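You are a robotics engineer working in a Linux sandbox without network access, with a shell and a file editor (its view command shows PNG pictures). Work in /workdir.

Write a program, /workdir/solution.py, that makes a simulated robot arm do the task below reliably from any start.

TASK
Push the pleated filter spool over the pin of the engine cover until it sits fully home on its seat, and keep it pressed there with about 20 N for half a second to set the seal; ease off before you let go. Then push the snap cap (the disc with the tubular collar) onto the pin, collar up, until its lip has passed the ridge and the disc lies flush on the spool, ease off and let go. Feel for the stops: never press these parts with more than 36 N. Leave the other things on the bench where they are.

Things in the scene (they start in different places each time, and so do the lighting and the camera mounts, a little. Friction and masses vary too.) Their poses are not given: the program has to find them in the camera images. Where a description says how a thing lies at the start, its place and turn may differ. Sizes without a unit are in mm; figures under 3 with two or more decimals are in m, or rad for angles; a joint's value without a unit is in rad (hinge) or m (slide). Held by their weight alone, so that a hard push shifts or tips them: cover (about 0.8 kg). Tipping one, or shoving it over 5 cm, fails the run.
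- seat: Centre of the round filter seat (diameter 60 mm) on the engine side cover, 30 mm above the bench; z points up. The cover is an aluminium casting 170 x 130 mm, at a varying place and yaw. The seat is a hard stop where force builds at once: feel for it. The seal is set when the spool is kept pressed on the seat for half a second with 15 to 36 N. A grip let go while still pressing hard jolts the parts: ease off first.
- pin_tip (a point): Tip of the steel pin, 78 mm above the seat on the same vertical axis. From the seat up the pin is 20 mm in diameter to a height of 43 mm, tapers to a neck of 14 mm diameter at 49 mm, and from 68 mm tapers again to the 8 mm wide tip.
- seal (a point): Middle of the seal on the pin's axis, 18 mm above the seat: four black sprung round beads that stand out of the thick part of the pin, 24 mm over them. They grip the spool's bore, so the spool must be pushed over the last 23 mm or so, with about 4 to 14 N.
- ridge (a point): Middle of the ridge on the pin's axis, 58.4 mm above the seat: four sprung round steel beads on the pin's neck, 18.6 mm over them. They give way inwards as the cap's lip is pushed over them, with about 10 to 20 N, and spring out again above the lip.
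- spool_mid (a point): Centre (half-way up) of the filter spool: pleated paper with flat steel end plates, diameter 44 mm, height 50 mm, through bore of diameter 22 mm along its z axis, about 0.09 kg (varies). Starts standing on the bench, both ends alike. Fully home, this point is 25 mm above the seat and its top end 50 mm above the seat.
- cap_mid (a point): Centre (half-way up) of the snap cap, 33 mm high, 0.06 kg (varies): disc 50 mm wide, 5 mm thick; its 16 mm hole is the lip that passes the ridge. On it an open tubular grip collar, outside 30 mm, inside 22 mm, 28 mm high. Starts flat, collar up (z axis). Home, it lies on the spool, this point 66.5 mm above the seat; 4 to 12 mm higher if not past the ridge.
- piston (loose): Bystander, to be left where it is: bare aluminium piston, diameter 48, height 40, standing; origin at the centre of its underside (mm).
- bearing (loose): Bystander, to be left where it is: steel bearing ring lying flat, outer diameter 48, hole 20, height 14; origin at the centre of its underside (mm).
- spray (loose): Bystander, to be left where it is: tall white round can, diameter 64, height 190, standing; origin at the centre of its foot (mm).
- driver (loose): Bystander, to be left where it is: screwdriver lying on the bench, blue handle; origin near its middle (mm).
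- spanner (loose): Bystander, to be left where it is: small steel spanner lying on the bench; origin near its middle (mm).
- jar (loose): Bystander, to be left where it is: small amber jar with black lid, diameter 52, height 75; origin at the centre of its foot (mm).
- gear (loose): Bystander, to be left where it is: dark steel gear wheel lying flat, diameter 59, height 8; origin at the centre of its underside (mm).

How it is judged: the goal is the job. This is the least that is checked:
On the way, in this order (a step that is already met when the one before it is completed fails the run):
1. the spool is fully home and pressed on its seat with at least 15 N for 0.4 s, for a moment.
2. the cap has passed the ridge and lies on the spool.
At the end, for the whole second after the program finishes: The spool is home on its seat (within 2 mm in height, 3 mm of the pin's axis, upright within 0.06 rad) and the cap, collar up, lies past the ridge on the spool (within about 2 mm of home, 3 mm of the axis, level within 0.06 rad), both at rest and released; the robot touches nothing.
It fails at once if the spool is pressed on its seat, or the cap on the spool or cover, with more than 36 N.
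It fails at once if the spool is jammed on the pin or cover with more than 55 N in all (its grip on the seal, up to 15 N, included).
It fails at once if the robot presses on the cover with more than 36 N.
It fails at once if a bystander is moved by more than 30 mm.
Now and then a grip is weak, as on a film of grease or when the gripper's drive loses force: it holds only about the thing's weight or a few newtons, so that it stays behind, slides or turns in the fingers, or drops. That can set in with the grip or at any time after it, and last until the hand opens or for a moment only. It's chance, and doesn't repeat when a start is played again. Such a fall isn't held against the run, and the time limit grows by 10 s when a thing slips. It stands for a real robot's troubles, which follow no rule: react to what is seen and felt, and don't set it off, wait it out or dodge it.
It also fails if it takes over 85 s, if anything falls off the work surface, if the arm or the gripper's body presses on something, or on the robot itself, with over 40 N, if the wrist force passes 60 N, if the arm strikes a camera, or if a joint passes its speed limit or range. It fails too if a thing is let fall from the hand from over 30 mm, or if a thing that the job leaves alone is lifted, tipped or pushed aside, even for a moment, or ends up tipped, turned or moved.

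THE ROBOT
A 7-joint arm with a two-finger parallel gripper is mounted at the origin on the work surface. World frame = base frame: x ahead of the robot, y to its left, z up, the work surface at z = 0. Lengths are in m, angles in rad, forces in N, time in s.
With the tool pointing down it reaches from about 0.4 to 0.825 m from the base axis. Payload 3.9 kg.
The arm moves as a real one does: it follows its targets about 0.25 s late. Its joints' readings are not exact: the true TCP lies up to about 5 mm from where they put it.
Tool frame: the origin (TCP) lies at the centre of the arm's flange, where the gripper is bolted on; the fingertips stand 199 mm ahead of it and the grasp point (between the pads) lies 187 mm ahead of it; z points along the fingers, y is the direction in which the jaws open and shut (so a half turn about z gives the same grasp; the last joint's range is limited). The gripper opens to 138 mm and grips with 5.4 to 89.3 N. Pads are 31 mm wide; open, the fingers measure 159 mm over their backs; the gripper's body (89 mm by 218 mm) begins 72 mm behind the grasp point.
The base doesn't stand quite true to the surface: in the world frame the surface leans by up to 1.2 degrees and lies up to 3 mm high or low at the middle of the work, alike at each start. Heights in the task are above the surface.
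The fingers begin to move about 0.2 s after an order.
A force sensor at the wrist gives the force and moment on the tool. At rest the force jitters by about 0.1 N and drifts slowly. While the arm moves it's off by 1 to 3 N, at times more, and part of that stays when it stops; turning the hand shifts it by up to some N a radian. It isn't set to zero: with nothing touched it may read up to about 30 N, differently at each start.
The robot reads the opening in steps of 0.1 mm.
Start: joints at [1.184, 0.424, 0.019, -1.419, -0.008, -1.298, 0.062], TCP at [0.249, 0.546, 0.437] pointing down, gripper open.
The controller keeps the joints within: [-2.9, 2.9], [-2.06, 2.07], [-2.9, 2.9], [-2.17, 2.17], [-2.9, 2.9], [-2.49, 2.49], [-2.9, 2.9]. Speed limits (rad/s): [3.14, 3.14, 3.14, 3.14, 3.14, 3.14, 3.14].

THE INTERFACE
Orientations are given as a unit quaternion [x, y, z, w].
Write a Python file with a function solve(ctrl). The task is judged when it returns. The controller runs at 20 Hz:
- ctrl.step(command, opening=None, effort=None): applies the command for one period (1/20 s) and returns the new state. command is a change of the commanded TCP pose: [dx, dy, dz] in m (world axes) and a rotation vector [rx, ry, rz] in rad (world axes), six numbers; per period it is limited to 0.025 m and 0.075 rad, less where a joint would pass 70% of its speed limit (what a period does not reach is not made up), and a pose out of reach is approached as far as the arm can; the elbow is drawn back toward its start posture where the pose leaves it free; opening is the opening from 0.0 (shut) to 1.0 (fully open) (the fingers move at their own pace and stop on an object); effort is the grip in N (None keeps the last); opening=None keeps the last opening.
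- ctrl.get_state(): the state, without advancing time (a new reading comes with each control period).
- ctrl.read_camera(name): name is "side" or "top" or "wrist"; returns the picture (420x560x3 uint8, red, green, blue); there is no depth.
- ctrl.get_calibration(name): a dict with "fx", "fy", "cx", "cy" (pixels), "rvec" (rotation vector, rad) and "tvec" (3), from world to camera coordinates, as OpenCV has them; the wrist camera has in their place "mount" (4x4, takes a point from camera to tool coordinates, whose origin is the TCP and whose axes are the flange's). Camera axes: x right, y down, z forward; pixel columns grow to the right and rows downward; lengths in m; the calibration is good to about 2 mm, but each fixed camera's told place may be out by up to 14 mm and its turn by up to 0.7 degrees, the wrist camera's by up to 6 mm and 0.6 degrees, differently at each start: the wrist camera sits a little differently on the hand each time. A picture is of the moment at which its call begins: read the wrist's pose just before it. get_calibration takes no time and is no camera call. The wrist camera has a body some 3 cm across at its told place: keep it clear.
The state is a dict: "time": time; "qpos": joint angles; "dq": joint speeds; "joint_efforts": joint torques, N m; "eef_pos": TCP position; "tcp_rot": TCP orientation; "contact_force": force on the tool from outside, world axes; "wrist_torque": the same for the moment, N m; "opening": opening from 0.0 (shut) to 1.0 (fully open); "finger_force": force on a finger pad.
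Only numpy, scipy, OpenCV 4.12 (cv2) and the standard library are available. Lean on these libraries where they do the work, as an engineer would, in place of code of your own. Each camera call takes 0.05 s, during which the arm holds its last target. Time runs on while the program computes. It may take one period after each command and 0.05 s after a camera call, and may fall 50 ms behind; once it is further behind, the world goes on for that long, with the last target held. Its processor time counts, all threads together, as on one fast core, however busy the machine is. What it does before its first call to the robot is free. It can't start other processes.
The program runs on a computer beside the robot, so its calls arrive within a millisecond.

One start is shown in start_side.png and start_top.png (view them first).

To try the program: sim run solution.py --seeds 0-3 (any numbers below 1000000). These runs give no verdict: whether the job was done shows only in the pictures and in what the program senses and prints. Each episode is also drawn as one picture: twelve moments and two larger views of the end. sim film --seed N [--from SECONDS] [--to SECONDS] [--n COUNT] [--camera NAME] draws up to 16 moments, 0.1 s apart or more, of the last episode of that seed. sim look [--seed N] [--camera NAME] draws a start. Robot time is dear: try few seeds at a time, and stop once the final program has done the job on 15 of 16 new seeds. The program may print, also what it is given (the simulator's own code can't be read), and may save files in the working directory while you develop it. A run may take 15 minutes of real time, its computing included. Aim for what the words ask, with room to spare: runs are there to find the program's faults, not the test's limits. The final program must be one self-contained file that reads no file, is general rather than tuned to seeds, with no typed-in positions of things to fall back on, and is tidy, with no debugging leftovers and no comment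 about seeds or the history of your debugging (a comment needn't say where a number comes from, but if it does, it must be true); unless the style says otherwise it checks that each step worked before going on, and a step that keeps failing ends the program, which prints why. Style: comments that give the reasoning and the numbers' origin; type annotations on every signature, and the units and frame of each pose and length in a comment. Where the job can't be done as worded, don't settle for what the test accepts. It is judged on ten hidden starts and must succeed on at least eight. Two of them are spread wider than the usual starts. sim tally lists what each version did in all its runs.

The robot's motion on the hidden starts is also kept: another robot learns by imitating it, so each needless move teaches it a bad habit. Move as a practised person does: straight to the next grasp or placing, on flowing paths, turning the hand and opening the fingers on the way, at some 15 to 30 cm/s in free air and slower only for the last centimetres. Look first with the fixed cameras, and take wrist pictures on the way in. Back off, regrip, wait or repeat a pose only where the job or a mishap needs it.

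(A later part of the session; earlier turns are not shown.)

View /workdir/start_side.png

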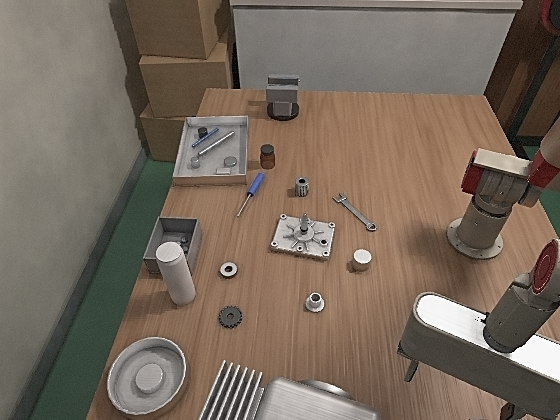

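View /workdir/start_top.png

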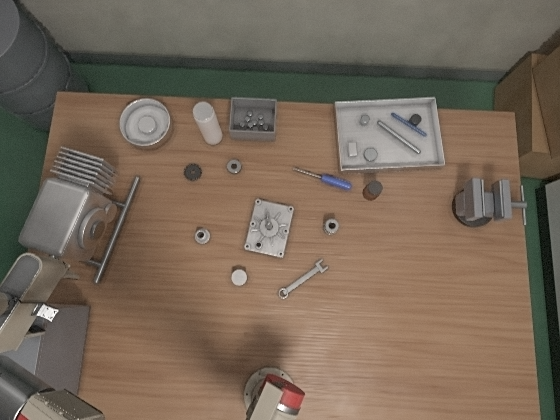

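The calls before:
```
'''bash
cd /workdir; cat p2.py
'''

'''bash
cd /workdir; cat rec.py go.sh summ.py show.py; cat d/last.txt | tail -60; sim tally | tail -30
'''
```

```text


# ---------------------------------------------------------------- the arm

CRUISE = 0.26  # m/s, in free air
TURN_RATE = 1.0  # rad/s, two thirds of what the controller allows
GRIP_FORCE = 35.0  # N: under the 36 N that the parts may take, and enough to push them home


class Arm:
    """The controller, in terms of a goal for the hand. Positions are in the world, in m."""

    def __init__(self, ctrl: Any) -> None:
        self.ctrl = ctrl
        self.read(ctrl.get_state())
        self.goal, self.goal_rotation = self.hand.copy(), self.rotation
        self.opening = FULL_OPENING  # ordered gap between the pads, m
        self.sent = self.hand.copy()  # the sum of all commands
        self.lagged = np.array([self.hand, self.hand])  # the same after each stage of the lag
        self.offset = np.zeros(3)  # how far from its commands the arm comes to rest
        self.running_free = False  # neither contact nor the joints' sticking holds the arm back
        self.last_step = self.time
        self.forces: deque[Array] = deque([self.force], maxlen=8)  # the latest readings

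    def read(self, state: dict[str, Any]) -> None:
        self.time = float(state["time"])
        self.rotation = Rotation.from_quat(state["tcp_rot"])
        self.tool = make_pose(self.rotation, state["eef_pos"])
        self.hand = apply(self.tool, GRASP_POINT)
        self.force = np.array(state["contact_force"])  # N, world axes, not zeroed
        self.gap = float(state["opening"]) * FULL_OPENING
        self.squeeze = float(state["finger_force"])

    @property
    def pending(self) -> Array:
        """The travel (m) that has been ordered and is still to come."""
        return self.sent - self.lagged[1]

    def idle_periods(self) -> int:
        """How many periods pictures and computing have taken since the last step."""
        return round((self.ctrl.get_state()["time"] - self.last_step) / PERIOD)

    def advance_lag(self) -> None:
        """Two stages that each make up 30 % a period, fitted to the arm's recorded motion."""
        self.lagged[0] += 0.3 * (self.sent - self.lagged[0])
        self.lagged[1] += 0.3 * (self.lagged[0] - self.lagged[1])

    def step(self, goal: Array | None = None, rotation: Rotation | None = None) -> None:
        """One period toward the hand's goal and the tool's rotation."""
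        for _ in range(self.idle_periods()):
            self.advance_lag()
        if goal is not None:
            self.goal = goal.copy()
        # Staying within the controller's 0.025 m and 0.075 rad a period keeps the sum of commands true.
        turn = np.zeros(3) if rotation is None else limit((rotation * self.goal_rotation.inv()).as_rotvec(), 0.07)
        turned = Rotation.from_rotvec(turn) * self.goal_rotation
        swing = turned.apply(GRASP_POINT) - self.goal_rotation.apply(GRASP_POINT)
        shift = limit(self.goal - self.offset - self.sent - swing, 0.024)
        self.sent, self.goal_rotation = self.sent + shift + swing, turned
        self.read(self.ctrl.step(np.r_[shift, turn], opening=self.opening / FULL_OPENING, effort=GRIP_FORCE))
        self.last_step = self.time
        self.advance_lag()
        self.forces.append(self.force)
        if self.running_free:  # the lag's model is exact only at low speed, so learn the offset there
            rate = 0.12 / (1 + (np.linalg.norm(self.pending) / 0.008) ** 2)
            self.offset += rate * (self.hand - self.lagged[1] - self.offset)

    @property
    def weak(self) -> bool:
        """Whether the pads press with much less than was ordered."""
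        return self.squeeze < 0.7 * GRIP_FORCE

    def until(self, done: Callable[[], bool], seconds: float) -> bool:
        """Keep the goal until done, or for so many seconds; True if done."""
        end = self.time + seconds
        while not done() and self.time < end:
            self.step()
        return done()

    def settle(self) -> None:
        """Let the arm come within 5 mm of its goal."""
        if not self.until(lambda: np.linalg.norm(self.hand - self.goal) < 0.005, 2.0):
            raise Failure("the arm doesn't reach its goal")

    def halt(self) -> None:
        """Take back most of the travel still to come."""
        self.running_free = False
        self.step(self.goal - 0.7 * self.pending)

    def picture(self) -> tuple[Array, Array, float]:
        """A wrist picture, with the tool's pose (world, m) and the pads' gap (m) at that moment."""
        self.read(self.ctrl.get_state())
        return self.ctrl.read_camera("wrist"), self.tool, self.gap


class Glide:
    """One flowing move of the hand: straight up by rise, over in an arc, and straight down by fall.

    The arc is drawn toward the world height over. Lengths are in m. Iterating makes the move and
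    yields the distance left; target and rotation may be corrected meanwhile.
    """

    def __init__(self, arm: Arm, target: Array, rotation: Rotation, rise: float = 0.0, over: float = 0.0,
                 fall: float = 0.0, end_speed: float = 0.01) -> None:
        self.arm, self.target, self.rotation, self.end_speed = arm, target, rotation, end_speed
        first, last = arm.goal + UP * rise, target + UP * fall
        second = np.r_[first[:2] if rise else (first[:2] + last[:2]) / 2, max(over, first[2])]
        third = np.r_[last[:2], max(over, last[2])]
        t = np.linspace(0, 1, 60)[:, None]
        arc = (1 - t) ** 3 * first + 3 * t * (1 - t) ** 2 * second + 3 * t**2 * (1 - t) * third + t**3 * last
        self.points = np.vstack([arm.goal, arc, target])
        self.stations = np.r_[0.0, np.cumsum(np.linalg.norm(np.diff(self.points, axis=0), axis=1) + 1e-6)]
        self.length = float(self.stations[-1])

    def __iter__(self) -> Iterator[float]:
        arm = self.arm
        start, rotation, correction = arm.goal_rotation, self.rotation, np.zeros(3)
        arc_start, arc_length = self.stations[1], self.stations[-2] - self.stations[1]
        # The hand turns along the arc, on a smoothstep whose peak rate is 1.5 times its mean.
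        cruise = np.clip(TURN_RATE * arc_length / max(1.5 * (rotation * start.inv()).magnitude(), 1e-6), 0.03, CRUISE)
        done, speed = 0.0, 0.0
        arm.forces.clear()
        arm.running_free = self.length > 0.05  # on a short move the joints stick for much of the way
        while done < self.length:
            for _ in range(1 + min(arm.idle_periods(), 1)):  # make up the period that a picture took
                # Speed up at 0.7 m/s^2, and slow down at 0.25 m/s^2 so that the arm catches up.
                braking = np.sqrt(self.end_speed**2 + 2 * 0.25 * max(self.length - done, 0.0))
                speed = min(speed + 0.7 * PERIOD, cruise, braking)
                done += speed * PERIOD
                correction += limit(0.3 * (self.target - self.points[-1] - correction), 0.003)
                rotation = blend(rotation, self.rotation, 0.2)
            share = float(np.clip((done - arc_start) / arc_length, 0, 1))
            share *= share * (3 - 2 * share)
            point = np.array([np.interp(done, self.stations, axis) for axis in self.points.T])
            arm.step(point + share * correction, blend(start, rotation, share))
            if len(arm.forces) > 4 and np.linalg.norm(arm.force - arm.forces[0]) > 18.0:  # N, far above the noise
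                arm.halt()
                raise Mishap("the hand met something on its way")
            yield max(self.length - done, 0.0)

    def run(self) -> None:
        """Make the whole move."""
        deque(self, maxlen=0)


class Marks:
    """Distances or heights (m), in falling order, at each of which one picture is due."""

    def __init__(self, *marks: float) -> None:
        self.marks = list(marks)

    def passed(self, value: float) -> bool:
        ahead = [mark for mark in self.marks if mark < value]
        due, self.marks = len(ahead) < len(self.marks), ahead
        return due


# ---------------------------------------------------------------- the job

OPEN_GAP = 0.068  # m: 12 mm of room on each side of the spool
MARGIN = 0.0035  # m, by which a stop may come sooner or later than the pictures say
# Pressing on a stop, the arm was measured at 4 to 7 N/mm. Reckoning with more keeps the force
# from overshooting, which matters because the joints' friction makes it slow to take back.
STIFFNESS = 8e3  # N/m
MOST_FORCE = 30.0  # N: leaves 6 N of the 36 N limit for the sensor's error and for overshoot
SEAL_FORCE = 20.0  # N, on the seat
CAP_FORCE = 12.0  # N: past the ridge, only the spool holds the cap up with this much
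TRIES = 6


@dataclass(frozen=True)
class Part:
    """A part to be fitted. Heights in m are those of its foot above the seat, unless noted."""

    shape: Shape
    grip_height: float  # of the hand above the part's foot
    catch: float  # where the sprung beads take it: it rests there if it isn't pushed
    home: float
    checks: tuple[float, ...]  # where a picture checks the grip
    dwell: float  # s, to stay pressed at home


# The spool is held by its upper half, clear of low things beside it.
SPOOL_PART = Part(SPOOL, grip_height=0.035, catch=0.023, home=0.0, checks=(0.050, 0.017, 0.007, -MARGIN), dwell=0.6)
# The cap is held with the fingertips 4 mm above its disc: if it rides up, they push on the disc.
CAP_PART = Part(CAP, grip_height=0.021, catch=0.062, home=SPOOL.height, checks=(0.066, 0.050 - MARGIN), dwell=0.05)


class Job:
    """The whole task, and what is known of the scene."""

    def __init__(self, ctrl: Any) -> None:
        views = []
        for name in ("top", "side"):
            calibration = ctrl.get_calibration(name)
            to_camera = make_pose(Rotation.from_rotvec(calibration["rvec"]), calibration["tvec"])
            views.append(View(ctrl.read_camera(name), intrinsics(calibration), np.linalg.inv(to_camera)))
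        survey = Survey(*views)
        self.eye = Eye(ctrl.get_calibration("wrist"), survey.find_cover())
        feet = survey.find_parts((SPOOL, CAP))
        for shape in (SPOOL, CAP):
            if shape not in feet:
                raise Failure(f"the fixed cameras show no {shape.name}")
        self.starts = feet  # of the parts' feet, world, m
        self.low_clearance, self.tall_clearance = survey.clearances()
        self.arm = Arm(ctrl)
        self.yaw = float(self.arm.rotation.as_euler("ZYX")[0])  # of the tool, rad about the bench's normal
        self.seat_error = 0.0  # how much higher the seat was felt than seen, m
        self.drags: list[float] = []  # the forces that moved the spool over the seal, N
        self.zero = np.zeros(3)  # the force reading with nothing touched, N, world axes

        # The part in work.
        self.foot = np.zeros(3)  # where it last stood on the bench, world, m
        self.foot_error = 0.0  # how far that may be out in height, m
        self.on_pin = False
        self.held = np.eye(4)  # its foot to tool when gripped, m
        self.turned = 0.0  # how far it has turned in the fingers, rad about the tool's y
        self.rims: Edges | None = None  # its rims as they showed at the grip
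        self.eye.calibrate(self.look())

    def look(self) -> WristView:
        return self.eye.view(*self.arm.picture())

    def upright(self) -> Rotation:
        """The tool's rotation that sets it, or the part it holds, square to the bench."""
        return self.eye.lean * Rotation.from_rotvec(UP * self.yaw) * FLIP * Rotation.from_euler("y", -self.turned)

    def on_axis(self, height: float) -> Array:
        """The world point (m) on the pin's axis at this height above the seat (m)."""
        return apply(self.eye.cover, UP * (height + self.seat_error))

    def from_seat(self, point: Array) -> Array:
        """A world point (m) as its offset across the pin's axis and its height above the seat."""
        return apply(np.linalg.inv(self.eye.cover), point) - UP * self.seat_error

    def held_foot(self) -> Array:
        """Where the gripped part's foot is (world, m)."""
        return apply(self.arm.tool, self.held[:3, 3])

    def hand_for(self, foot: Array) -> Array:
        """The hand's world position (m) that puts the gripped part's foot at this world point."""
        return foot + self.upright().apply(GRASP_POINT - self.held[:3, 3])

    def push_force(self) -> Array:
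        """The force on the hand (N) in the cover's axes: z is up the pin."""
        return (self.arm.force - self.zero) @ self.eye.cover[:3, :3]

    def choose_yaw(self, place: Array, on_bench: bool) -> None:
        """Turn the hand as little as keeps it clear of things at a world place (m)."""
        body = box((-BODY_HALF_SIZE[0], BODY_HALF_SIZE[0]), tuple(np.linspace(-1, 1, 7) * BODY_HALF_SIZE[1]), (0.0,))
        camera = self.eye.mount[:3, 3] + (0.015, 0.0, 0.0)
        needs = [(np.vstack([body, camera]), self.tall_clearance, 0.040)]  # tool points, plan, room wanted (m)
        if on_bench:
            back = OPEN_GAP / 2 + FINGER_THICKNESS
            needs.append((box((-PAD_HALF_WIDTH, 0.0, PAD_HALF_WIDTH), (-back, back), (0.0,)), self.low_clearance, 0.014))
        # Facing away from the base, the last joint is in the middle of its range.
        outward = np.arctan2(place[1], place[0])
        yaws = outward + np.radians(np.arange(-90, 91, 5))
        costs = (yaws - outward) ** 2 + 0.5 * (yaws - self.yaw) ** 2
        for points, plan, wanted in needs:
            for i, yaw in enumerate(yaws):
                cells = (place + (Rotation.from_rotvec(UP * yaw) * FLIP).apply(points))[:, :2] - PLAN_CORNER
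                room = map_coordinates(plan, cells.T / CELL, order=1, mode="nearest").min()
                costs[i] += max(wanted - room, 0.0) / 0.004  # 4 mm of room is worth a radian's turn
        self.yaw = float(yaws[np.argmin(costs)])

    # ------------------------------------------------------------ gripping

    def approach(self, part: Part) -> None:
        """Bring the open fingers round the part on the bench, finding it exactly on the way."""
        arm, eye, shape = self.arm, self.eye, part.shape
        arm.opening = OPEN_GAP
        target = self.foot + UP * part.grip_height
        distance = float(np.linalg.norm((target - arm.goal)[:2]))
        if distance < 0.008:  # the open fingers are in line with it already
            glide = Glide(arm, target, self.upright())
        else:  # up off the pin or the bench, over the pin, and down from above the part
            self.choose_yaw(self.foot, on_bench=True)
            tip = self.on_axis(PIN_TIP)[2]
            glide = Glide(arm, target, self.upright(), rise=0.045 * (arm.goal[2] < tip + 0.02),
                          over=tip + min(0.09, distance), fall=0.055)
        marks = Marks(0.38, 0.27, 0.16, 0.085, 0.035)
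        bench = np.diag([0.0, 0.0, self.foot_error**-2]), self.foot.copy()
        sightings: deque[tuple[Array, Array]] = deque(maxlen=2)  # the two nearest: information and foot
        for left in glide:
            if not marks.passed(left):
< truncated lines 287-372 >
... def carry(self, part: Part) -> None:
        """Take the part from the bench to just above the pin, finding the pin exactly on the way."""
        arm, eye = self.arm, self.eye
        hover, bench_yaw = PIN_TIP + 0.014, self.yaw
        self.choose_yaw(eye.cover[:3, 3], on_bench=False)
        target = self.hand_for(self.on_axis(hover))
        glide = Glide(arm, target, self.upright(), rise=0.03, over=target[2] + 0.04, fall=0.005, end_speed=0.05)
        marks = Marks(glide.length - 0.05, max(glide.length - 0.13, 0.13), 0.07, 0.015)
        looked, doubtful = arm.time, False
        for left in glide:
            self.feel_grip(part)
            doubtful |= arm.weak
            if doubtful and np.linalg.norm((arm.hand - self.foot)[:2]) < 0.02:
                self.yaw = bench_yaw
                self.put_back(part)
                raise Mishap(f"the grip on the {part.shape.name} is weak")
            # Further on, the pin is the nearest safe place, and a doubtful grip is watched closely.
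            if marks.passed(left) or (doubtful and arm.time > looked + 0.2):
                view, looked = self.look(), arm.time
                doubtful |= self.watch_grip(part, view)
                ok = eye.track_cover(view)
                dbg("carry", arm.time, left, ok, eye.cover[:3, 3] * 1e3, eye.lean.as_rotvec(degrees=True))
                glide.target, glide.rotation = self.hand_for(self.on_axis(hover)), self.upright()

    def put_back(self, part: Part) -> None:
        """Lower a part that may be sliding to where it stood, until it is at most 5 mm up."""
        arm = self.arm
        arm.halt()
        for count in range(60):
            self.feel_grip(part)
            if count % 3 == 0:
                self.watch_grip(part, self.look())
            height = (self.held_foot() - self.foot)[2]
            if height < 0.005 or self.push_force()[2] > 6.0:
                break
            goal = self.hand_for(self.foot + UP * 0.4 * height)
            arm.step(arm.goal + limit(goal - arm.goal, 0.15 * PERIOD), self.upright())

    # ------------------------------------------------------------ pressing

    def allowance(self, part: Part, height: float, force: float, snapped: bool) -> tuple[float, float]:
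        """The force (N) to press with at this height, and the travel (m) that surely holds no stop."""
        if part is SPOOL_PART:
            # The seal's drag, 4 to 14 N, takes its share of the push before the seat does.
            drag = float(np.median(self.drags)) if len(self.drags) > 2 else 9.0
            usual = 17.0 if height < part.catch + MARGIN else 5.0
            return min(SEAL_FORCE + drag, MOST_FORCE), max(height - MARGIN, 0.0) * (force < usual)
        if height > PIN_TIP - 0.002:  # the cap's hole leaves only 4 mm round the tip, so it may land on it
            return MOST_FORCE, max(height - PIN_TIP, 0.0)
        if not snapped:  # the ridge takes 10 to 20 N
            return MOST_FORCE, max(height - part.catch - MARGIN, 0.0) * (force < 5.0)
        return 2 * CAP_FORCE, 0.0  # aiming beyond the force that ends the push keeps the last millimetres brisk

    def feed(self, wanted: float, clear: float) -> float:
        """This period's travel down the pin (m), to press with the wanted force (N) after clear (m).

        The arm lags, so what it will press with is the force now plus its stiffness times the
        travel still to come. That travel is kept so short that a stop would bring no more than
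        the wanted force, which slows the hand near a stop and lets the force level off on it.
        """
        arm, up = self.arm, self.eye.cover[:3, 2]
        force, to_come = self.push_force()[2], -arm.pending @ up
        excess = force - wanted
        if excess > -5.0 and len(arm.forces) > 3:
            # As the elbow creeps back to its posture, the joints' friction turns round and adds up
            # to 20 N/s unordered, so a rise beyond the ordered one is carried 0.3 s ahead.
            rise = (arm.forces[-1] - arm.forces[-4]) @ up / (3 * PERIOD)
            excess += max(0.3 * rise - STIFFNESS * max(to_come, 0.0), 0.0)
        # The same friction swallows the first 2 to 4 mm of a retreat, which is therefore brisker.
        lead = 0.7 * clear - (3.5 if excess > 0 else 1.0) * excess / STIFFNESS
        return float(np.clip(0.5 * (lead - to_come), -0.04 * PERIOD, 0.06 * PERIOD))

    def press(self, part: Part) -> None:
        """Push the gripped part down the pin, press it home, and ease off."""
        arm, eye, name = self.arm, self.eye, part.shape.name
        up = eye.cover[:3, 2]
        aside = np.zeros(3)  # how far the hand has given way across the pin, m, world axes
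        height = self.from_seat(self.held_foot())[2]
        marks = Marks(PIN_TIP + 0.012, *part.checks)
        if self.on_pin:
            marks.passed(height)
        deadline, pressed_since, slid = arm.time + 10.0, np.inf, False
        peak_force, peak_height = 0.0, height  # the hardest point so far, N and m
        snapped = self.on_pin and height < part.home + MARGIN  # whether the cap's lip is past the ridge
        while arm.time < pressed_since + part.dwell:
            self.feel_grip(part)
            if marks.passed(height):
                view = self.look()
                slid = self.watch_grip(part, view) and self.on_pin
                if not self.on_pin:
                    ok = eye.track_cover(view)
                    dbg("hover", arm.time, ok, eye.cover[:3, 3] * 1e3, eye.lean.as_rotvec(degrees=True))
                    if not eye.cover_seen:
                        arm.halt()
                        raise Failure("the wrist camera can't make out the cover")
            last_height, (*offset, height) = height, self.from_seat(self.held_foot())
            if not self.on_pin:
                self.zero = np.median(arm.forces, axis=0)
                self.on_pin = height < PIN_TIP + 0.002
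            arm.running_free = not self.on_pin
            force = self.push_force()

            # A sliding spool gets a new grip once the seal holds it, so that it has nowhere to fall.
            # A sliding cap needs none: it rides up until the fingertips push on its disc.
            sliding = part is SPOOL_PART and (slid or arm.weak) and height < part.catch + MARGIN
            sliding |= height < part.home - 2 * MARGIN
            if sliding or arm.time > deadline:
                arm.halt()
                self.ease_off()
                raise Mishap(f"the {name} " + ("slides in the fingers" if sliding else "doesn't go down the pin"))

            if part is SPOOL_PART:
                if 0.006 < height < 0.016 and last_height - height > 0.004 * PERIOD:
                    self.drags.append(force[2])
            elif not snapped:
                # The ridge is hardest 10 mm above home; the lip is past it when that is 7 mm behind.
                if force[2] > peak_force and height < part.catch + 2 * MARGIN:
                    peak_force, peak_height = force[2], height
                snapped = (peak_force > 4.0 and height < peak_height - 0.007) or height < part.home + 0.002
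            wanted, clear = self.allowance(part, height, force[2], snapped)
            pressed = force[2] > wanted - 3.0 if part is SPOOL_PART else snapped and force[2] > CAP_FORCE
            pressed_since = min(pressed_since, arm.time) if pressed else np.inf

            home = self.hand_for(self.on_axis(0.0))
            order = (arm.goal - home) @ up  # the foot's ordered height, m
            travel = self.feed(wanted, clear)
            if not self.on_pin and np.hypot(*offset) > 0.003:  # not lined up yet: keep off the tip
                travel = min(travel, max(order - PIN_TIP, 0.0))
            if self.on_pin and force[2] < wanted / 2:
                # Give way to the pin at 1.5 mm/s a newton, beyond the 2 N that the sensor may be out.
                sideways = eye.cover[:3, :2] @ (force[:2] - limit(force[:2], 2.0))
                aside = limit(aside + 0.0015 * PERIOD * sideways, 0.005)
            dbg("P", arm.time, np.r_[offset, height, order] * 1e3, force, wanted, aside[:2] * 1e3, arm.gap * 1e3, arm.squeeze)
            arm.step(home + aside + up * (order - travel), self.upright())

        t_end = arm.time  # dbg
        self.ease_off()
        self.watch_grip(part, self.look())
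        miss = self.from_seat(self.held_foot())[2] - part.home
        dbg("home", t_end, name, miss * 1e3, force, wanted)
        if abs(miss) > 2 * MARGIN:  # the beads, the only other things that resist, are further off
            raise Mishap(f"the {name} stopped {miss * 1e3:+.1f} mm from home")
        self.seat_error += miss / 2  # the other half is taken to lie in the grip

    def ease_off(self) -> None:
        """Draw back until the push is fading out, without lifting the part.

        At 7 N the arm's lag takes it on down to a few newtons before the fingers can move.
        Drawing back further frees the wrist's joints with a jerk that drags the cover along.
        """
        arm, up = self.arm, self.eye.cover[:3, 2]
        start, deadline = arm.hand @ up, arm.time + 2.5
        while self.push_force()[2] > 7.0 and arm.hand @ up < start + 0.001 and arm.time < deadline:
            # Unloading, the arm was measured at about 5 N/mm.
            travel = np.clip(0.5 * (self.push_force()[2] / 5e3 - arm.pending @ up), 0.0, 0.025 * PERIOD)
            arm.step(arm.goal + up * travel)
            dbg("E", arm.time, (arm.hand @ up - start) * 1e3, self.push_force())

    # ------------------------------------------------------------ finding a part again

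    def find_on_pin(self, part: Part, view: WristView) -> float | None:
        """The height (m) above the seat at which the loose part sits on the pin; None if it doesn't."""
        middle, rise = (part.home + part.catch) / 2, (part.catch - part.home) / 2 + MARGIN
        guess = make_pose(self.eye.lean, self.on_axis(middle))
        # The learnt rims have the part's turn about its axis, and serve while the hand keeps its own.
        guess[:3, :3] = view.tool[:3, :3] @ self.held[:3, :3] if self.on_pin else guess[:3, :3]
        seen, support = fit_part(view, part.shape, guess, rise, 0.005, 0.02, self.rims if self.on_pin else None)
        *offset, height = self.from_seat(seen[:3, 3])
        dbg("onpin", self.arm.time, support, np.array(offset) * 1e3, height * 1e3)
        if support < 0.55 and self.on_pin:
            seen, support = fit_part(view, part.shape, guess, rise, 0.005, 0.02)
            *offset, height = self.from_seat(seen[:3, 3])
            dbg("onpin", self.arm.time, support, np.array(offset) * 1e3, height * 1e3)
        return height if support > 0.55 and np.hypot(*offset) < 0.007 and abs(height - middle) < rise + MARGIN else None

    def find_standing(self, part: Part, view: WristView, places: Array) -> bool:
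        """Look for the part upright within 45 mm of these world places (m), and note where it is."""
        best = 0.68  # support; the bench's other round things stay below it
        for place in places:
            seen, support = fit_part(view, part.shape, make_pose(self.eye.lean, place), 0.006, 0.045, 0.003)
            if support > 0.5:  # the rims shift against each other with the place, so fit once more
                seen, support = fit_part(view, part.shape, seen, 0.004, 0.004, 0.003)
            above = self.from_seat(seen[:3, 3])[2] + SEAT_HEIGHT
            dbg("search", self.arm.time, place * 1e3, support, seen[:3, 3] * 1e3, above * 1e3)
            if support > best and abs(above) < 0.015:
                if np.linalg.norm((seen[:3, 3] - self.foot)[:2]) > 0.03:
                    self.foot_error = 0.004
                    self.foot = seen[:3, 3] - UP * above
                self.foot[:2] = view.at_height(view.project(apply(seen, UP * part.shape.height)), self.foot[2] + part.shape.height)[:2]
                best = support
        return best > 0.68

    def find_again(self, part: Part) -> Array | None:
        """After a mishap: the world place (m) of the part's foot if it is on the pin, else None."""
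        arm = self.arm
        arm.until(lambda: arm.gap > OPEN_GAP - 0.003 and np.linalg.norm(arm.pending) < 0.005, 1.0)
        view = self.look()
        if np.linalg.norm(self.from_seat(arm.hand)[:2]) < 0.025:
            self.eye.doubt_cover()
            self.eye.track_cover(view)
            height = self.find_on_pin(part, view)
            if height is not None:
                self.on_pin = True
                return self.on_axis(height)
        self.on_pin = False
        below = arm.hand - UP * (self.from_seat(arm.hand)[2] + SEAT_HEIGHT)
        if np.linalg.norm((below - self.foot)[:2]) < 0.03:
            below = self.foot
        if self.find_standing(part, view, below[None]):
            return None
        # From 0.3 m up, the camera takes in some 0.2 m all round.
        Glide(arm, np.r_[arm.goal[:2], below[2] + 0.30], self.upright()).run()
        arm.settle()
        view = self.look()
        if self.find_standing(part, view, below + box(*[tuple(np.arange(-0.16, 0.17, 0.08))] * 2, (0.0,))):
            return None
        raise Failure(f"the {part.shape.name} doesn't stand anywhere near where it fell")

    # ------------------------------------------------------------ the whole job

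    def fit(self, part: Part) -> None:
        """Fit one part and let go of it."""
        self.foot, self.foot_error, self.on_pin = self.starts[part.shape], 0.02, False
        foot_on_pin = None
        for _ in range(TRIES):
            try:
                if foot_on_pin is None:
                    self.approach(part)
                    self.close(part, self.foot)
                    self.carry(part)
                else:
                    Glide(self.arm, foot_on_pin + self.eye.lean.apply(UP * part.grip_height), self.upright()).run()
                    self.close(part, foot_on_pin)
                self.press(part)
                self.let_go(part)
                self.eye.doubt_cover()
                return
            except Mishap as mishap:
                print(f"{self.arm.time:.1f} s: {mishap}")
                self.let_go(part)
                foot_on_pin = self.find_again(part)
        raise Failure(f"the {part.shape.name} is not fitted after {TRIES} tries")

    def run(self) -> None:
        self.fit(SPOOL_PART)
        self.fit(CAP_PART)
        Glide(self.arm, self.arm.goal + UP * 0.07, self.upright()).run()
        view = self.look()
        self.eye.track_cover(view)
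        height = self.find_on_pin(CAP_PART, view)
        if height is None or height > CAP_PART.home + 2 * MARGIN:
            raise Failure("the cap was felt to go home, but the last picture doesn't show it there")


def solve(ctrl: Any) -> None:
    """Fit the spool and the cap, or print why that failed."""
    cv2.setNumThreads(1)
    try:
        Job(ctrl).run()
    except (Failure, Mishap) as reason:
        print(f"Stopped: {reason}")
```

```text


import pickle as _pk, time as _tm
_LOG=[]
def dbg(*a):
    np.set_printoptions(precision=2,suppress=True,linewidth=200)
    _LOG.append(a)
class _Rec:
    def __init__(s,c): s.c=c;s.steps=[];s.pics=[];s.g={};s.r=int(abs(c.get_calibration('top')['tvec'][1])*1e7)
    def step(s,cmd,opening=None,effort=None):
        if _INJ:
            now=s.c.get_state();w=now['opening']*138;k='spool' if w>36 else 'cap'
            if now['finger_force']>20 and k not in s.g: s.g[k]=(now['time'],w)
            for k,d in _INJ.items():
                if k in s.g and 0<now['time']-s.g[k][0]-d[s.r%len(d)]<0.2: opening=(s.g[k][1]+2)/138
        st=s.c.step(cmd,opening=opening,effort=effort);s.steps.append((np.array(cmd),opening,st));return st
    def get_state(s): return s.c.get_state()
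    def get_calibration(s,n): return s.c.get_calibration(n)
    def read_camera(s,n):
        st=s.c.get_state();im=s.c.read_camera(n);s.pics.append((n,st,im));return im
_solve=solve
def solve(ctrl):
    r=_Rec(ctrl);cal={n:ctrl.get_calibration(n) for n in ('top','side','wrist')}
    try: _solve(r)
    finally:
        tag='%08d'%(abs(cal['top']['tvec'][1])*1e8)
        print('tag',tag)
        _pk.dump((cal,r.steps,r.pics,_LOG),open(f'/workdir/d/run_{tag}.pkl','wb'))
cd /workdir; (cat p1.py p2.py rec.py; echo "_INJ=${2:-None}") > dev.py; sim run dev.py --seeds $1 | grep -v -e printed: | sed 's/(forces smoothed.*limit)//' | tee d/last.txt
import re,sys
from fz import *
txt=open('/workdir/d/last.txt').read()
for seed,tag in zip(re.findall(r'seed (\d+):',txt),re.findall(r'tag (\d+)',txt)):
    cal,steps,pics,log=load(tag);print('== seed',seed,tag)
    P=[a for a in log if a[0]=='P']
    print('  pick sup',np.array([a[3] for a in log if a[0]=='pick']),' inhand min %.2f'%min([a[2] for a in log if a[0]=='inhand']+[1]),'maxchg %.1f'%max([np.linalg.norm(a[5]) for a in log if a[0]=='inhand']+[0]), 'holes',[int(a[3]) for a in log if a[0]=='carry']+['|']+[int(a[2]) for a in log if a[0]=='hover'])
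    for h in [a for a in log if a[0]=='home']:
        sp=h[2]=='spool';Q=[a for a in P if (a[6]>36)==sp]
        tip=min(Q,key=lambda a:abs(a[2][2]-78));fz=np.array([a[3] for a in Q]);E=[a for a in log if a[0]=='E' and 0<a[1]-h[1]<3]
        g=[a for a in log if a[0]=='grip' and a[1]<h[1]][-1]
        mid=[a[3][2] for a in Q if (3<a[2][2]<24 if sp else 55<a[2][2]<65)]
        print('  %s t=%.1f..%.1f..%.1f miss %.1f want %.1f F %.1f peakE %.1f endE %.1f mid %.1f lat %.1f'%(h[2],g[1],Q[0][1],h[1],h[3],h[5],h[4][2],max([a[3][2] for a in E]+[0]),E[-1][3][2] if E else -1,max(mid+[0]),np.linalg.norm(fz[:,:2],axis=1).max()),'tip',tip[2][:2],'aside',Q[-1][5],'held',g[5],'plane %.1f'%g[7])
import pickle,sys,numpy as np,glob
np.set_printoptions(precision=2,suppress=True,linewidth=200)
cal,steps,pics,log=pickle.load(open(glob.glob(f'/workdir/d/run_{sys.argv[1]}*.pkl')[0],'rb'))
for a in log:
    if len(sys.argv)>2 and a[0].strip() in sys.argv[2].split(','): continue
    print(*['%.3f'%x if isinstance(x,float) else x for x in a])
seed 16: ran (22.94 s, 0.39 s of it while the program computed)
  peaks : {'wrist_N': 24.82, 'joint_speed': 0.35}
    6.0 s: the spool slipped out of the fingers
    19.8 s: the cap slipped out of the fingers
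    Stopped: the cap doesn't stand anywhere near where it fell
    tag 56650129
seed 17: ran (8.0 s, 0.35 s of it while the program computed)
  peaks : {'wrist_N': 4.66, 'joint_speed': 0.21}
    5.0 s: the spool slipped out of the fingers
    Stopped: the spool doesn't stand anywhere near where it fell
    tag 55026049
seed 18: ran (8.03 s, 0.38 s of it while the program computed)
  peaks : {'wrist_N': 5.35, 'joint_speed': 0.17}
    5.0 s: the spool slipped out of the fingers
    Stopped: the spool doesn't stand anywhere near where it fell
    tag 54979460
seed 19: ran (33.74 s, 0.39 s of it while the program computed)
  peaks : {'wrist_N': 24.99, 'joint_speed': 0.19}
    4.7 s: the spool slipped out of the fingers
    8.8 s: the grip on the spool is weak
    20.8 s: the cap slipped out of the fingers
    tag 58891456
seed 20: stopped at 9.80 s: the force at the wrist passed 60 N (9.8 s, 0.36 s of it while the program computed)
  peaks : {'wrist_N': 60.13, 'joint_speed': 0.32}
    5.5 s: the spool slipped out of the fingers
    tag 55838094
seed 21: ran (7.82 s, 0.33 s of it while the program computed)
  peaks : {'wrist_N': 7.14, 'joint_speed': 0.27}
    4.8 s: the spool slipped out of the fingers
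    Stopped: the spool doesn't stand anywhere near where it fell
    tag 58758329
seed 16 drawn, picture: /workdir/pics/film_57_16.png
seed 17 drawn, picture: /workdir/pics/film_57_17.png
seed 18 drawn, picture: /workdir/pics/film_57_18.png
seed 19 drawn, picture: /workdir/pics/film_57_19.png
seed 20 drawn, picture: /workdir/pics/film_57_20.png
seed 21 drawn, picture: /workdir/pics/film_57_21.png
6 run
version 1, cap0.py: 2 runs, on seeds 0-1; peak wrist force 1 N, highest fall 0 mm, largest shift of a thing to be left alone 0 mm
version 2, cap0.py: 24 runs, on seeds 0-23; peak wrist force 1 N, highest fall 0 mm, largest shift of a thing to be left alone 0 mm
version 3, fly.py: 1 runs, on seeds 0; peak wrist force 2 N, highest fall 0 mm, largest shift of a thing to be left alone 0 mm
version 4, dev.py: 1 runs, on seeds 0; peak wrist force 28 N, highest fall 0 mm, largest shift of a thing to be left alone 0 mm
version 5, dev.py: 3 runs, on seeds 1-3; peak wrist force 34 N, highest fall 6 mm, largest shift of a thing to be left alone 0 mm
version 6, dev.py: 8 runs, on seeds 2-9; peak wrist force 60 N, highest fall 0 mm, largest shift of a thing to be left alone 0 mm
version 7, dev.py: 6 runs, on seeds 8-13; peak wrist force 31 N, highest fall 10 mm, largest shift of a thing to be left alone 1 mm
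version 8, dev.py: 6 runs, on seeds 10-15; peak wrist force 28 N, highest fall 0 mm, largest shift of a thing to be left alone 0 mm
version 9, dev.py: 6 runs, on seeds 16-21; peak wrist force 60 N, highest fall 96 mm, largest shift of a thing to be left alone 3 mm
The program as it stands hasn't run.
```

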